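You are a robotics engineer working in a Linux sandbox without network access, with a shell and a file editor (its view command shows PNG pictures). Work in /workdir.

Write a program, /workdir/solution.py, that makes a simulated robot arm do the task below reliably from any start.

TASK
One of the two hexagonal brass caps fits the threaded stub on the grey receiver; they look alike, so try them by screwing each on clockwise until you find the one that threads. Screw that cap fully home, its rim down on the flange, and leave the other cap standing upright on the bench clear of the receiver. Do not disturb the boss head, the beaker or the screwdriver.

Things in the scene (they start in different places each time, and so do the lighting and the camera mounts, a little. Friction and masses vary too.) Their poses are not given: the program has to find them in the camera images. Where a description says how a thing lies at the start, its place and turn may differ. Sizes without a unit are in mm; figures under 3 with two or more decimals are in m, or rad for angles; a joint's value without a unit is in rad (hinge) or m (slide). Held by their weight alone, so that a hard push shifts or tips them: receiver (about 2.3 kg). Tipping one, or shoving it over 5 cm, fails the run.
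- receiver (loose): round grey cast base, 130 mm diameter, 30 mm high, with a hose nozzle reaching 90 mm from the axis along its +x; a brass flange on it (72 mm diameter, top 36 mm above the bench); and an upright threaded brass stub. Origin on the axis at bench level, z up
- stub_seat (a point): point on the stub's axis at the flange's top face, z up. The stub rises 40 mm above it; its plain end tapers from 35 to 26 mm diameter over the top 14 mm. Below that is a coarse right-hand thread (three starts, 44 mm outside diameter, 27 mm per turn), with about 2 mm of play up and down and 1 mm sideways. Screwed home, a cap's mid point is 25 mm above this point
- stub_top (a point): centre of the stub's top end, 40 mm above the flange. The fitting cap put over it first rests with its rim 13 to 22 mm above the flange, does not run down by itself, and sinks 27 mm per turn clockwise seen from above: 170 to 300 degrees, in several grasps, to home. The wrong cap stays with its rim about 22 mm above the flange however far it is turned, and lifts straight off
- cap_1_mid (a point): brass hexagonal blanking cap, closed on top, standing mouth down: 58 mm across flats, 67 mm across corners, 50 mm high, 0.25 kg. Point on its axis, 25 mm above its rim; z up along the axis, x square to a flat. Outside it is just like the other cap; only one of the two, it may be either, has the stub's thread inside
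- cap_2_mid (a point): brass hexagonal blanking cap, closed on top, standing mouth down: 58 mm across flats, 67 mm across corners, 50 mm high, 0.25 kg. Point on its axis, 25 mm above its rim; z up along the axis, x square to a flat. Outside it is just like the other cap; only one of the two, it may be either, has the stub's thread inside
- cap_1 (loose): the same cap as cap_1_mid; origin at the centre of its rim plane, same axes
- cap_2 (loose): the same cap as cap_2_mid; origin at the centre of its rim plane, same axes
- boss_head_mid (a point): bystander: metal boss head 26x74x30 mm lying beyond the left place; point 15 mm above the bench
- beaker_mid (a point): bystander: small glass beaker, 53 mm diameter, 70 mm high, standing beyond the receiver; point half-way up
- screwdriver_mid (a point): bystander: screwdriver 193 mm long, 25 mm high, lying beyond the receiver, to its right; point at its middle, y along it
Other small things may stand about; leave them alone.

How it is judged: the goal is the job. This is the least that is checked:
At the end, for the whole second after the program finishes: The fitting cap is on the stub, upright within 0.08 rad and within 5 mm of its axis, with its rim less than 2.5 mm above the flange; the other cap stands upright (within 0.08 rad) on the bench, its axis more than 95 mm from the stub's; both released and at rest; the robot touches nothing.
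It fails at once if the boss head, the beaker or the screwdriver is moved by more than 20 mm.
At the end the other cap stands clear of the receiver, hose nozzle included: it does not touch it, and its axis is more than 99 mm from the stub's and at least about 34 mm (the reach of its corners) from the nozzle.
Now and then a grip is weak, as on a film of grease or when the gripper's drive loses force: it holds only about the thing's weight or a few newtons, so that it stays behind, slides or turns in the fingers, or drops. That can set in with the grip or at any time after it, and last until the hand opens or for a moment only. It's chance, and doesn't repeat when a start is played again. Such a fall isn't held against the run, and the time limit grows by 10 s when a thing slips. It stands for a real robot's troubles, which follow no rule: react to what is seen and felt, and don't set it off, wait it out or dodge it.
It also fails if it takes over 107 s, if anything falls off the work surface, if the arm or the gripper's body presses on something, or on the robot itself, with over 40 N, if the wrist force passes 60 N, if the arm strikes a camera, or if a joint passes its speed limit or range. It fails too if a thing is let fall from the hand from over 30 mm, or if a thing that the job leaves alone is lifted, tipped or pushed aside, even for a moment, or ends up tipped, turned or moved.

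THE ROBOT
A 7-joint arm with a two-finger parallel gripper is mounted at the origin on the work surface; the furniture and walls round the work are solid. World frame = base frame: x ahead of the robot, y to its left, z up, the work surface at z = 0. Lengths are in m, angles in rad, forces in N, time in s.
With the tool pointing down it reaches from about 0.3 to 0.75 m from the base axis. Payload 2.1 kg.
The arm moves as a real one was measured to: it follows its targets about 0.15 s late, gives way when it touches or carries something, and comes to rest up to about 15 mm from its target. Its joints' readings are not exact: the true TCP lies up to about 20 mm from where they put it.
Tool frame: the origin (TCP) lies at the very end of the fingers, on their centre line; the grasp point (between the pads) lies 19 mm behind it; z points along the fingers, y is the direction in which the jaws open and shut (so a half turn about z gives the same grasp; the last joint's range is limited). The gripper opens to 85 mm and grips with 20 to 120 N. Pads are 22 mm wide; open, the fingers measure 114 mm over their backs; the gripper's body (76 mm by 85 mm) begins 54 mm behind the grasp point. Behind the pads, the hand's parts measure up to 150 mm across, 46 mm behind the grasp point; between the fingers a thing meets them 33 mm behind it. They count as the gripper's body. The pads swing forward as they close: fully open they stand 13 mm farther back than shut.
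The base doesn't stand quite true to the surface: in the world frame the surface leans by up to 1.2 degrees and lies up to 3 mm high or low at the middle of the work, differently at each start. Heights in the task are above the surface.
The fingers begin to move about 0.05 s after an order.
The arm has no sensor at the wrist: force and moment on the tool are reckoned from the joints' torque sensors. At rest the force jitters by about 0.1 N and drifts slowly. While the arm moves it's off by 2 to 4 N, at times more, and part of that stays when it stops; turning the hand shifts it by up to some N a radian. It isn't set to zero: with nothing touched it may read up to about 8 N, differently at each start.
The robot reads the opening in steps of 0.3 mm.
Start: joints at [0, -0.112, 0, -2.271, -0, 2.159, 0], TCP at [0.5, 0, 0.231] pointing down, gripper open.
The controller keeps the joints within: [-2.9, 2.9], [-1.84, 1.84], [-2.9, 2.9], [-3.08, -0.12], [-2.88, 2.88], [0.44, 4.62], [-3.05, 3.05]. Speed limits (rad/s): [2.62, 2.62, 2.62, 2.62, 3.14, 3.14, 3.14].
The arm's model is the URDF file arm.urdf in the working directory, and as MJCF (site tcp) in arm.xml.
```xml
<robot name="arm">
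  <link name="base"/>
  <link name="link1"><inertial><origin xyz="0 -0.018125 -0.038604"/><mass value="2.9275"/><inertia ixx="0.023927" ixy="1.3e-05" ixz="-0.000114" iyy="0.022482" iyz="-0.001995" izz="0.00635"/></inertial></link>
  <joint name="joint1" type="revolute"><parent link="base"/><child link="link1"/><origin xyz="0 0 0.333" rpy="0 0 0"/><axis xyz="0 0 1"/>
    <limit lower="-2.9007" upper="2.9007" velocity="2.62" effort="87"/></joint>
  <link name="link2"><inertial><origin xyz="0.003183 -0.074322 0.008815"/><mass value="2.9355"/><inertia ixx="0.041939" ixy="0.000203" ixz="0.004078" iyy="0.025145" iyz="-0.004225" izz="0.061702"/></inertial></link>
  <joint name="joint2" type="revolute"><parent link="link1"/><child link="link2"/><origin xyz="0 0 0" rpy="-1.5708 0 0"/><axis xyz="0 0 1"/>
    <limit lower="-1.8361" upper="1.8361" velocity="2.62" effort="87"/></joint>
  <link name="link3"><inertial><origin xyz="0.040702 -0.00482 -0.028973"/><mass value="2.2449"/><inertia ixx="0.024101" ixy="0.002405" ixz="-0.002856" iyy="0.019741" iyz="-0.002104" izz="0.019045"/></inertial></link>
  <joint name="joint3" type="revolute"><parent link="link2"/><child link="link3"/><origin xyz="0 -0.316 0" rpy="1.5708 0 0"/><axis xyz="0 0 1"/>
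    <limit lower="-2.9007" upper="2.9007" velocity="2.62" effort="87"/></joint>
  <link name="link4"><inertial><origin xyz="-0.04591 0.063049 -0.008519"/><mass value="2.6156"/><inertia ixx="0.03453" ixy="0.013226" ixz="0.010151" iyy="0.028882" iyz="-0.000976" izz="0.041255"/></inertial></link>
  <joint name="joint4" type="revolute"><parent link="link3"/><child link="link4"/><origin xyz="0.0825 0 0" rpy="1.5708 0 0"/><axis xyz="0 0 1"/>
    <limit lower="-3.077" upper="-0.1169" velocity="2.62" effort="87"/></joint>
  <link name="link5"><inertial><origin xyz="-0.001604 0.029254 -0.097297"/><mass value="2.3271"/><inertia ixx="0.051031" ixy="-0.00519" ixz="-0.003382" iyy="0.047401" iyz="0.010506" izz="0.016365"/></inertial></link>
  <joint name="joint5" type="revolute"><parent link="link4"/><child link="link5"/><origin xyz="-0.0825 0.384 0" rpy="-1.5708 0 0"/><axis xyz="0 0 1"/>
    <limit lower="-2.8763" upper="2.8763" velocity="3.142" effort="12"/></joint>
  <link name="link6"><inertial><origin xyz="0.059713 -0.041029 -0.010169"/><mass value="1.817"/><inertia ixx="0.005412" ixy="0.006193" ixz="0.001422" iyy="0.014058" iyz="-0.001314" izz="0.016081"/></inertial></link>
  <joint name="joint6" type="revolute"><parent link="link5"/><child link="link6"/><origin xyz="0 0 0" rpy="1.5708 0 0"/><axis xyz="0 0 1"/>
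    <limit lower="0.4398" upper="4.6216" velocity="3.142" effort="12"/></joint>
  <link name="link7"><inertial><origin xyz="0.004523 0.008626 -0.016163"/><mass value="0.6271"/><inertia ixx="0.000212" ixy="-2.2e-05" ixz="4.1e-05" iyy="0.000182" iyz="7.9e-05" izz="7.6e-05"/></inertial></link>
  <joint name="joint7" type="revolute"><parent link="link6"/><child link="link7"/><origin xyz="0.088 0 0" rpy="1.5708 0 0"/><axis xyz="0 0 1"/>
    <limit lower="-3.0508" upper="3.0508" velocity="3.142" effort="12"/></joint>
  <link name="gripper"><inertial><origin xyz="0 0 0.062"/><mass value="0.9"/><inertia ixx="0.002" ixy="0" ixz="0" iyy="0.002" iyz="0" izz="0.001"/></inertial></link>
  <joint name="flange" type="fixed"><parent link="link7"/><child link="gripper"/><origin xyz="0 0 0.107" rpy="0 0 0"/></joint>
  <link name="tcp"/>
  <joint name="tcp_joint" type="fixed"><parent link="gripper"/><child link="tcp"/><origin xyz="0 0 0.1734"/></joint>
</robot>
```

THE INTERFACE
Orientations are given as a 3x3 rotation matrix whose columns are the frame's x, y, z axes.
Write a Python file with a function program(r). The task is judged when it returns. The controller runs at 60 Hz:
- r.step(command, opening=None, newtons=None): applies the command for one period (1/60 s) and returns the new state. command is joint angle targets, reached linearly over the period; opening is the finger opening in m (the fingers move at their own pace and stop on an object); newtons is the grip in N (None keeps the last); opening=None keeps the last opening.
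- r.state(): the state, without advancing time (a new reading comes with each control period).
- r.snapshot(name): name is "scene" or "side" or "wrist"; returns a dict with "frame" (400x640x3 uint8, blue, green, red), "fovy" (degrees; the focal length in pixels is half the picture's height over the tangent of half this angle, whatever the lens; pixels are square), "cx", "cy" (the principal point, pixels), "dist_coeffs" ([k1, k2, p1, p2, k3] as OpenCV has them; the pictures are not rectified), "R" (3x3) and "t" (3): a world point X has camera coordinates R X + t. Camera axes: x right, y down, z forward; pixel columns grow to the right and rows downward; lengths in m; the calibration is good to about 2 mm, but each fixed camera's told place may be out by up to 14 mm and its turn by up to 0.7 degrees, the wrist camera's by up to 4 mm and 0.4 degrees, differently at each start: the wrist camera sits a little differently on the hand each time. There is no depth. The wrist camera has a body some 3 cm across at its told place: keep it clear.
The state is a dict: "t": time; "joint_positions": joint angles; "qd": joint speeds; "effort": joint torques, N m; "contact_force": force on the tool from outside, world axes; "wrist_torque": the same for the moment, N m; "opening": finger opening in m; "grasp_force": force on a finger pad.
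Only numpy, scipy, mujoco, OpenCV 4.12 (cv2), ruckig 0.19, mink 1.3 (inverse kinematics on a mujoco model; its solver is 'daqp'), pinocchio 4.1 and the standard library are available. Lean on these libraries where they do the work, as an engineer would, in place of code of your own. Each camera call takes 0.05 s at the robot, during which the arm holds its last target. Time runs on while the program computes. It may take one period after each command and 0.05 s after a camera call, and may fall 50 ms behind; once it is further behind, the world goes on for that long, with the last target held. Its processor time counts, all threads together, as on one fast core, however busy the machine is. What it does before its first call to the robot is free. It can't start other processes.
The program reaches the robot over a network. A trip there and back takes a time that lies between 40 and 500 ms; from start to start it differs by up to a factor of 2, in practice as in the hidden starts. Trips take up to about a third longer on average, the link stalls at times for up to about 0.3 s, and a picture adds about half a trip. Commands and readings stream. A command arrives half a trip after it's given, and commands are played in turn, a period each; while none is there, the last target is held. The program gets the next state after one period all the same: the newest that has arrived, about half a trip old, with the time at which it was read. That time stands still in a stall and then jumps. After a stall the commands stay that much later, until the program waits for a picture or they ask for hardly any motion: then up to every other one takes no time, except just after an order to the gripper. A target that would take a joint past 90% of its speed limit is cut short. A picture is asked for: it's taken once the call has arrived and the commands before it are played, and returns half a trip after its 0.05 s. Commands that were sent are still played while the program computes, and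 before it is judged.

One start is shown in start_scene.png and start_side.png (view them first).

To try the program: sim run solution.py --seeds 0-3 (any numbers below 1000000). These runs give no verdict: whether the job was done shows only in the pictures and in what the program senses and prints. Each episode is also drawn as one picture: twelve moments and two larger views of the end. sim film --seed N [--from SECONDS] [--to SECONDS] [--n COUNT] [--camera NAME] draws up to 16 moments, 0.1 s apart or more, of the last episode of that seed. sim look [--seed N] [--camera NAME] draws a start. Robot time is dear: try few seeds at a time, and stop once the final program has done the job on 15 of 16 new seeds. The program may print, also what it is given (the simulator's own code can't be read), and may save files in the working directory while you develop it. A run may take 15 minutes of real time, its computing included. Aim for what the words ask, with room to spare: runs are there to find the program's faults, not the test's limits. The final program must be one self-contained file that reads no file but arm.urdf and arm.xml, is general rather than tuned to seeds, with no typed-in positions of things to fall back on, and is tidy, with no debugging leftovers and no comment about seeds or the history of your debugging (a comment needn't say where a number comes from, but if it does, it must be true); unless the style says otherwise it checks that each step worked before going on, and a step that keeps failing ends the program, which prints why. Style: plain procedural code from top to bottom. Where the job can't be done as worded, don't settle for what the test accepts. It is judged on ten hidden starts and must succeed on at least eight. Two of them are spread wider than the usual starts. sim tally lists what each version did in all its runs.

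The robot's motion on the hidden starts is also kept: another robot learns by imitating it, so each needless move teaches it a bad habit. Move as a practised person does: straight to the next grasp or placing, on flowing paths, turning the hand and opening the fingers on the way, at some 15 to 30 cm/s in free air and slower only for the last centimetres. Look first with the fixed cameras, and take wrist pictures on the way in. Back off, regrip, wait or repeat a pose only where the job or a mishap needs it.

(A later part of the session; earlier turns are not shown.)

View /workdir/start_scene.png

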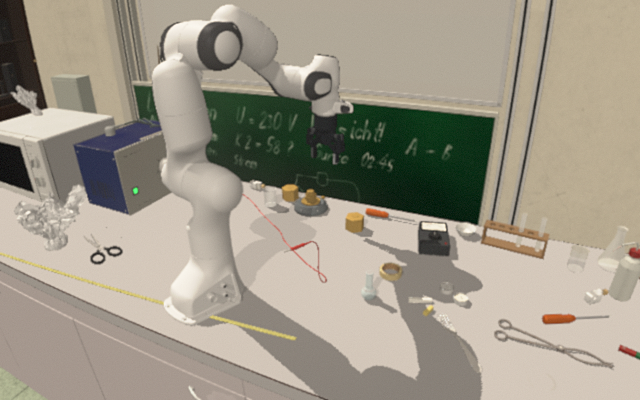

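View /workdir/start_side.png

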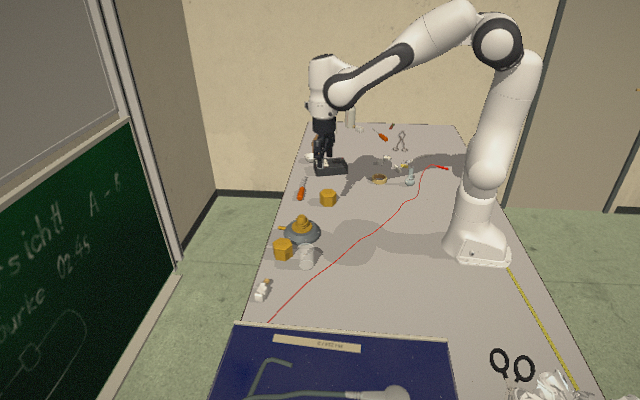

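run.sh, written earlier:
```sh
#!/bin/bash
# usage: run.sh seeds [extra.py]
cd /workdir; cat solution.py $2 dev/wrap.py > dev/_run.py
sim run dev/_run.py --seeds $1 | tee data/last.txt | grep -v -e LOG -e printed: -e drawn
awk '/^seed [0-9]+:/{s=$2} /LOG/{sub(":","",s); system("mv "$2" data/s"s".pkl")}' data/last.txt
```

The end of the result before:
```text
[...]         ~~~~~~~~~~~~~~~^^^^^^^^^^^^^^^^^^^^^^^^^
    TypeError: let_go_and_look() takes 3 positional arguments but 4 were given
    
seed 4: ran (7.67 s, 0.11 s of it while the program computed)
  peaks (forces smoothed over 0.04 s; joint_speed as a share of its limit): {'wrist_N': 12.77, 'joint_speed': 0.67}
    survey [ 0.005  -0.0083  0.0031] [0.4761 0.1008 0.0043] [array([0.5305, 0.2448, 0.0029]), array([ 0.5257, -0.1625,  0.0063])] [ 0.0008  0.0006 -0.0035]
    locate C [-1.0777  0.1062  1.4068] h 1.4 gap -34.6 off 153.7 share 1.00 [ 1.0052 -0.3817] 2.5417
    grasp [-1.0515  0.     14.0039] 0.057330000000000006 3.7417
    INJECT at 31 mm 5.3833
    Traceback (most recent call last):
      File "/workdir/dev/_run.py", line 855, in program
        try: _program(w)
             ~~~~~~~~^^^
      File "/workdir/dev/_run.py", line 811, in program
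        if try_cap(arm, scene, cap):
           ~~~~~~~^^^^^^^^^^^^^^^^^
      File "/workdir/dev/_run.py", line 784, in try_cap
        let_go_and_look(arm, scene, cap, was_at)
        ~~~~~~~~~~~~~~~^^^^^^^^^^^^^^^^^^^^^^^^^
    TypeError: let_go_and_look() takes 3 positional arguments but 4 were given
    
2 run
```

```bash
cd /workdir && rm dev/drop_only.py && dev/run.sh 3-4 dev/drop.py
```

```text
seed 3: ran (54.51 s, 0.57 s of it while the program computed)
  peaks (forces smoothed over 0.04 s; joint_speed as a share of its limit): {'wrist_N': 23.35, 'joint_speed': 0.65}
    survey [-0.0013  0.0009 -0.0218] [ 0.5504  0.0003 -0.0001] [array([ 0.5377,  0.2598, -0.0001]), array([ 0.3793, -0.2289, -0.004 ])] [0.0006 0.0006 0.0013]
    locate C [-2.2914  1.7603  0.7384] h 0.8 gap -35.2 off 261.7 share 1.00 [ 1.8754 -1.5447] 2.7833
    grasp [-0.5758 -0.     14.2388] 0.057057000000000004 4.0583
    INJECT at 47 mm 5.5333
    locate C [  1.4644 -15.943  -98.5118] h 0.1 gap -35.9 off 1.1 share 0.97 [0.1007 0.3726] 7.8167
    locate C [  1.3733 -16.1385 -97.3472] h 1.3 gap -34.7 off 1.1 share 0.98 [0.0708 0.4192] 7.8167
    locate C [   0.3402  -15.3298 -102.4898] h -3.8 gap -39.8 off 0.7 share 1.00 [0.1559 0.2456] 7.8167
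    locate C [   0.4058  -16.2052 -101.5801] h -2.9 gap -38.9 off 0.2 share 1.00 [0.0642 0.2965] 7.8167
    locate C [ 26.2117  88.1484 -93.6683] h 4.4 gap -31.6 off 108.2 share 1.00 [ 0.1229 -0.3737] 7.8167
    locate C [-0.376   0.8543 -1.1536] h 3.2 gap -32.8 off 108.9 share 1.00 [ 1.5637 -1.3355] 9.325
    mouth [0.0823 0.0835 0.0859 0.0878 0.0956]
    The cap has fallen over: turning it.
    grasp [-0.1597  0.     14.1744] 0.056784 10.6333
    tip [ 0.42   -0.12   -0.0001] 1.5707963267948966 [ 0.4217 -0.1176  0.0368] 0.056784 14.575
    locate C [ 11.4274  17.956  -29.0122] h 10.5 gap -25.5 off 154.1 share 0.51 [0.7862 0.9205] 18.5083
    locate C [ 11.425   17.9618 -29.0049] h 10.5 gap -25.5 off 154.1 share 0.51 [0.7846 0.9278] 18.5083
    locate L [  9.4987  16.8232 -20.662 ] h 18.9 gap -17.1 off 156.3 share 0.39 [-0.8891  1.398 ] 18.5083
    locate L [ 15.2905  20.3024 -37.2883] h 2.1 gap -33.9 off 149.7 share 1.00 [-2.0038  0.1319] 18.5083
    locate C [-0.769  -2.7678  6.6137] h 8.8 gap -27.2 off 152.0 share 0.49 [ 0.18   -0.0488] 19.6167
    locate C [-0.7705 -2.756   6.6135] h 8.8 gap -27.2 off 152.0 share 0.48 [ 0.1769 -0.0484] 19.6167
    locate L [-0.1731 -0.2064 -0.077 ] h 2.1 gap -33.9 off 149.9 share 1.00 [-3.4165 -0.6697] 19.6167
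    mouth [0.0144 0.0165 0.0202 0.0218 0.0257]
    The cap has fallen over: turning it.
    grasp [ 0.2312  0.     14.9315] 0.06388200000000001 21.0083
    tip [ 0.42   -0.12   -0.0001] 1.5707963267948966 [ 0.4218 -0.1177  0.0292] 0.063336 25.1417
    locate C [  0.8637  11.6975 -33.1133] h -0.9 gap -36.9 off 166.2 share 0.99 [ 0.6113 -1.5935] 28.775
    locate C [-0.5105 -0.1225  0.0524] h -0.8 gap -36.8 off 166.7 share 1.00 [ 1.7279 -0.8257] 29.925
    mouth [0.0158 0.0207 0.0215 0.023  0.0263]
    The cap is not home: taking a fresh grip.
    grasp [-0.078   0.     14.2667] 0.057330000000000006 31.2
    line_up [-0.078   0.     14.2667] [-0.2838 -0.0868 14.4665  1.577 ] [-1.8801  1.1045  0.168 ] share 1.00 33.1417
    rest 21.5 [-0.6341 -0.4084  9.2012] 34.45
    screw wrong gap 21.4 turned 135 36.2583
    This cap does not thread: putting it back.
    down [0.3858 1.524  0.6046] [0.2113 1.5167 8.6027] 39.125
    locate C [-0.2801 -1.4022 -1.1639] h -1.4 gap -37.4 off 287.1 share 1.00 [ 0.5354 -1.3249] 42.6667
    grasp [ 0.3605  0.     14.0605] 0.057057000000000004 43.9667
    line_up [ 0.3605  0.     14.0605] [-0.1669 -0.1016 14.118  -0.4048] [-0.0021 -0.005  -0.0455] share 1.00 46.2833
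    rest 14.7 [-0.4253 -0.3776  9.5724] 47.9167
    screw down gap -0.2 turned 216 51.4333
    locate C [-0.2431 -0.1737  0.0578] h 35.9 gap -0.1 off 1.0 share 0.94 [ 0.1006 -0.1169] 53.0167
    The fitting cap is home: its rim is seen -0.1 mm above the flange.
seed 4: ran (52.51 s, 0.48 s of it while the program computed)
  peaks (forces smoothed over 0.04 s; joint_speed as a share of its limit): {'wrist_N': 20.4, 'joint_speed': 0.67}
    survey [ 0.005  -0.0083  0.0031] [0.4761 0.1008 0.0043] [array([0.5305, 0.2448, 0.0029]), array([ 0.5257, -0.1625,  0.0063])] [ 0.0008  0.0006 -0.0035]
    locate C [-1.0827  0.1268  1.3883] h 1.4 gap -34.6 off 153.7 share 1.00 [ 1.137  -0.2013] 2.525
    grasp [-1.0325  0.     13.9911] 0.057330000000000006 3.725
    INJECT at 41 mm 5.2917
    locate C [ -5.9504 -17.2368 -96.2782] h 3.3 gap -32.7 off 2.5 share 0.96 [-0.0218  0.4404] 7.6333
    locate C [ -7.2277 -16.1904 -98.8646] h 0.7 gap -35.3 off 1.0 share 0.98 [0.0536 0.4077] 7.6333
    locate C [ -6.918  -16.5472 -98.3215] h 1.3 gap -34.7 off 1.4 share 0.96 [0.0277 0.2803] 7.6333
    locate C [  -7.7119  -16.3297 -101.4025] h -1.8 gap -37.8 off 0.5 share 0.99 [0.0552 0.2612] 7.6333
    locate C [  4.6844 126.9399 -95.5389] h 5.3 gap -30.7 off 144.5 share 1.00 [0.2258 0.0304] 7.6333
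    locate C [-0.2291  0.2901 -0.5709] h 4.7 gap -31.3 off 144.8 share 1.00 [1.4378 0.3359] 9.2
    mouth [0.3692 0.3709 0.3773 0.3807 0.3931]
    The cap has fallen over: turning it.
    grasp [-0.777  -0.     14.2312] 0.056784 10.4417
    tip [ 0.38   -0.2     0.0043] 1.5707963267948966 [ 0.3819 -0.1983  0.0479] 0.056784 14.2833
    locate L [ 11.8674  16.7883 -28.0698] h 13.0 gap -23.0 off 294.0 share 0.44 [-1.2231  1.6177] 17.825
    locate L [ 17.3586  18.3745 -37.9605] h 3.1 gap -32.9 off 291.0 share 1.00 [-2.7268 -0.0463] 17.825
    locate L [ 0.0961 -0.1822 -0.0488] h 3.1 gap -32.9 off 291.0 share 0.99 [-3.5129 -0.4471] 18.7833
    mouth [0.0168 0.0207 0.0242 0.0269 0.0312]
    The cap has fallen over: turning it.
    grasp [ 0.9153 -0.     16.0915] 0.063336 20.05
    tip [ 0.38   -0.2     0.0043] 1.5707963267948966 [ 0.3818 -0.1982  0.0393] 0.063336 24.0083
    locate C [  0.7124  11.4993 -31.7158] h 0.6 gap -35.4 off 302.3 share 1.00 [0.7929 0.2516] 27.5167
    locate C [-0.2412  0.139  -0.2137] h 0.4 gap -35.6 off 302.3 share 1.00 [1.0103 0.4582] 28.6167
    mouth [0.012  0.0137 0.0208 0.0244 0.0353]
    The cap is not home: taking a fresh grip.
    grasp [-0.391   0.     14.0375] 0.057330000000000006 29.8417
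    line_up [-0.391   0.     14.0375] [-0.492  -0.1476 14.4606 -1.5736] [-1.5984  0.4704  1.0641] share 0.99 32.1583
    rest 21.8 [0.0804 0.3772 7.372 ] 33.3833
    screw wrong gap 21.7 turned 147 35.3167
    This cap does not thread: putting it back.
    down [1.4448 1.5973 0.1463] [1.4693 1.6636 8.146 ] 37.9417
    locate C [-0.7515 -0.2884 -0.4776] h -1.5 gap -37.5 off 268.8 share 1.00 [0.0008 0.6704] 41.0083
    grasp [-0.4825  0.     13.9827] 0.057330000000000006 42.25
    line_up [-0.4825  0.     13.9827] [-0.495  -0.1824 14.5306 -1.4014] [ 0.1337 -0.0128  0.0435] share 0.99 44.4583
    rest 13.7 [0.0117 0.5241 7.5967] 46.025
    screw down gap -0.1 turned 204 49.4583
    locate C [-0.4245 -0.6035  0.0432] h 35.9 gap -0.1 off 1.3 share 0.93 [-0.3234  0.2161] 51.0333
    The fitting cap is home: its rim is seen -0.1 mm above the flange.
2 run
```

```bash
cd /workdir && cp solution.py dev/solution_dbg.py && sed -i '/#DBG/d' solution.py && python -m pyflakes solution.py 2>&1 | head; python - <<'E'
import ast,re,collections
src=open('/workdir/solution.py').read()
t=ast.parse(src)
names=collections.Counter(n.id for n in ast.walk(t) if isinstance(n,ast.Name) and isinstance(n.ctx,ast.Load))
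top=[n.name for n in t.body if isinstance(n,ast.FunctionDef)]+[x.id for n in t.body if isinstance(n,ast.Assign) for tt in n.targets for x in ast.walk(tt) if isinstance(x,ast.Name)]
print('unused top',[n for n in top if not names[n]])
for f in ast.walk(t):
    if isinstance(f,ast.FunctionDef):
        st={n.id for n in ast.walk(f) if isinstance(n,ast.Name) and isinstance(n.ctx,ast.Store)}|{a.arg for a in f.args.args}
        ld={n.id for n in ast.walk(f) if isinstance(n,ast.Name) and isinstance(n.ctx,ast.Load)}
        if st-ld-{'_'}: print(f.name, st-ld)
print(max(map(len,src.splitlines())), len(src.splitlines()), [i+1 for i,l in enumerate(src.splitlines()) if len(l)>130])
E
grep -n "print" solution.py
```

```text
unused top ['program']
157 808 [373, 375, 407, 413, 438, 442, 459, 464, 479, 519, 802]
745:            print("The cap has fallen over: turning it.")
778:        print("The cap is not home: taking a fresh grip.")
792:        print("The wrong cap does not stand level and clear of the receiver: taking a fresh grip.")
802:                print(f"The fitting cap is home: its rim is seen {1e3 * (height(scene, cap.origin) - FLANGE_TOP):.1f} mm above the flange.")
804:            print("This cap does not thread: putting it back.")
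808:        print(f"Stopped: {reason}.")
```

```bash
cd /workdir && awk 'length>122{print NR": "length": "$0}' solution.py
```

```text
122: 124:     arm.tasks[0].set_target(mink.SE3.from_rotation_and_translation(mink.SO3.from_matrix(hand), goal[:3] - hand @ arm.point))
244: 125:     brass = (view.warmth > 0.23) & (view.redness < 0.33 * view.warmth + 0.06) & (view.redness > -0.06) & (image[..., 2] > 42)
265: 126:     found = least_squares(lambda e: (project(view, np.array(tips) - view.hand @ e) - seen).ravel(), np.zeros(3), x_scale=1e-3)
334: 123:         origin = origin_behind(centre + centroid(seen) - centroid(silhouette(view, placed(shape, origin, np.eye(3)))[box]))
373: 135:     spots = np.array([[x, side * y, 0] for side in (1, -1) for y in np.linspace(0.042, 0.082, 6) for x in np.linspace(-0.02, 0.02, 5)])
375: 134:     free = np.max([[worth * sample(bench, project(view, ground + z * UP))[:, 0] for z, worth in ((0.002, 1), (0.02, 1), (0.045, 0.6))]
400: 124:     pool = [max(pair, key=lambda s: s.match) for view in views for pair in zip(sightings(view, CAP), sightings(view, STUB))]
407: 138:         agreeing = [[t for t in alike if t is s or t.view is not s.view and np.linalg.norm(np.cross(s.middle - t.view.eye, t.ray)) < 0.05]
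413: 142:         errors = [s.origin - group[-1].origin for group in groups for s in group[:-1] if s.view is thing.view and group[-1].view is views[-1]]
438: 144:     p, _ = fit(misfit, np.r_[0, 0, 0, np.ravel([[*t.origin[:2], t.yaw] for t in clear])], [0.01, 0.015, 0.015] + [0.02, 0.02, 0.3] * len(clear))
442: 157:     caps = [SimpleNamespace(shape=CAP, origin=origin, yaw=t.yaw, tilt=0.0, seated=False, stand=None, seen_at=None) for origin, t in zip(origins, things[1:])]
444: 125:     return SimpleNamespace(base=base, lean=p[1:3], up=turn(0, p[1:3])[:, 2], caps=caps, benches=[(wrist, bare_bench(wrist))])
459: 132:             ranked += [(np.linalg.norm(s.origin - cap.origin) + 0.3 * (0.9 - s.match), s.shape, s.origin, s.yaw + extra, s.blob, [])
464: 135:             ranked += [(np.linalg.norm(origin - cap.origin), CAP, origin, cap.yaw + extra, blob, STUB) for extra in (0, FLAT_STEP / 2)]
479: 136:         p, share = fit(misfit, np.r_[origin, yaw, scene.lean, scene.base[:2]], [0.02, 0.02, 0.015, 0.4, leaning, leaning, 0.003, 0.003])
519: 139:         parts = placed(CAP, view.tcp + view.hand @ p[:3], view.hand @ DOWN @ turn(0, (0, p[3]))) + placed(STUB, p[4:], turn(0, scene.lean))
523: 125:         p, share = fit(misfit, np.r_[arm.point + slid * UP, 0, scene.base], [0.004, 0.001, 0.006, 0.02, 0.006, 0.006, 0.002])
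802: 140:                 print(f"The fitting cap is home: its rim is seen {1e3 * (height(scene, cap.origin) - FLANGE_TOP):.1f} mm above the flange.")
```

```bash
cd /workdir && python - <<'E'
import ast
s=open('solution.py').read(); before=ast.dump(ast.parse(s))
def rep(a,b):
    global s
    assert s.count(a)==1,(a,s.count(a)); s=s.replace(a,b)
rep("for side in (1, -1) for y in np.linspace(0.042, 0.082, 6) for x","for side in (1, -1)\n                      for y in np.linspace(0.042, 0.082, 6) for x")
rep("[:, 0] for z, worth in ((0.002, 1)","[:, 0]\n                    for z, worth in ((0.002, 1)")
rep("[[t for t in alike if t is s or t.view is not","[[t for t in alike\n                     if t is s or t.view is not")
rep("for s in group[:-1] if s.view is thing.view","for s in group[:-1]\n                  if s.view is thing.view")
rep("for t in clear])], [0.01, 0.015, 0.015]","for t in clear])],\n               [0.01, 0.015, 0.015]")
rep("seen_at=None) for origin, t in zip","seen_at=None)\n            for origin, t in zip")
rep("(0.9 - s.match), s.shape, s.origin, s.yaw + extra, s.blob, [])\n                       for extra","(0.9 - s.match),\n                        s.shape, s.origin, s.yaw + extra, s.blob, [])\n                       for extra")
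rep("blob, STUB) for extra in (0, FLAT_STEP / 2)]","blob, STUB)\n                       for extra in (0, FLAT_STEP / 2)]")
rep("scene.base[:2]], [0.02, 0.02, 0.015, 0.4","scene.base[:2]],\n                       [0.02, 0.02, 0.015, 0.4")
assert ast.dump(ast.parse(s))==before
rep("""        parts = placed(CAP, view.tcp + view.hand @ p[:3], view.hand @ DOWN @ turn(0, (0, p[3]))) + placed(STUB, p[4:], turn(0, scene.lean))
        return distance(view, parts, points)""","""        held = placed(CAP, view.tcp + view.hand @ p[:3], view.hand @ DOWN @ turn(0, (0, p[3])))
        return distance(view, held + placed(STUB, p[4:], turn(0, scene.lean)), points)""")
rep("""                print(f"The fitting cap is home: its rim is seen {1e3 * (height(scene, cap.origin) - FLANGE_TOP):.1f} mm above the flange.")""",
"""                gap = height(scene, cap.origin) - FLANGE_TOP
                print(f"The fitting cap is home: its rim is seen {1e3 * gap:.1f} mm above the flange.")""")
open('solution.py','w').write(s)
E
sim run solution.py --seeds 100-103
```

```text
seed 100: ran (26.89 s, 0.11 s of it while the program computed)
  peaks (forces smoothed over 0.04 s; joint_speed as a share of its limit): {'wrist_N': 15.42, 'joint_speed': 0.72}
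  printed:
    This cap does not thread: putting it back.
    The fitting cap is home: its rim is seen -0.7 mm above the flange.
seed 101: ran (14.02 s, 0.1 s of it while the program computed)
  peaks (forces smoothed over 0.04 s; joint_speed as a share of its limit): {'wrist_N': 12.8, 'joint_speed': 0.58}
  printed:
    The fitting cap is home: its rim is seen 0.5 mm above the flange.
seed 102: ran (16.23 s, 0.07 s of it while the program computed)
  peaks (forces smoothed over 0.04 s; joint_speed as a share of its limit): {'wrist_N': 13.85, 'joint_speed': 0.61}
  printed:
    The fitting cap is home: its rim is seen -0.4 mm above the flange.
seed 103: ran (27.81 s, 0.14 s of it while the program computed)
  peaks (forces smoothed over 0.04 s; joint_speed as a share of its limit): {'wrist_N': 11.19, 'joint_speed': 0.76}
  printed:
    This cap does not thread: putting it back.
    The fitting cap is home: its rim is seen -0.1 mm above the flange.
seed 100 drawn, picture: /workdir/pics/film_59_100.png
seed 101 drawn, picture: /workdir/pics/film_59_101.png
seed 102 drawn, picture: /workdir/pics/film_59_102.png
seed 103 drawn, picture: /workdir/pics/film_59_103.png
4 run
```

View /workdir/pics/film_59_100.png

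View /workdir/pics/film_59_101.png

View /workdir/pics/film_59_102.png

View /workdir/pics/film_59_103.png

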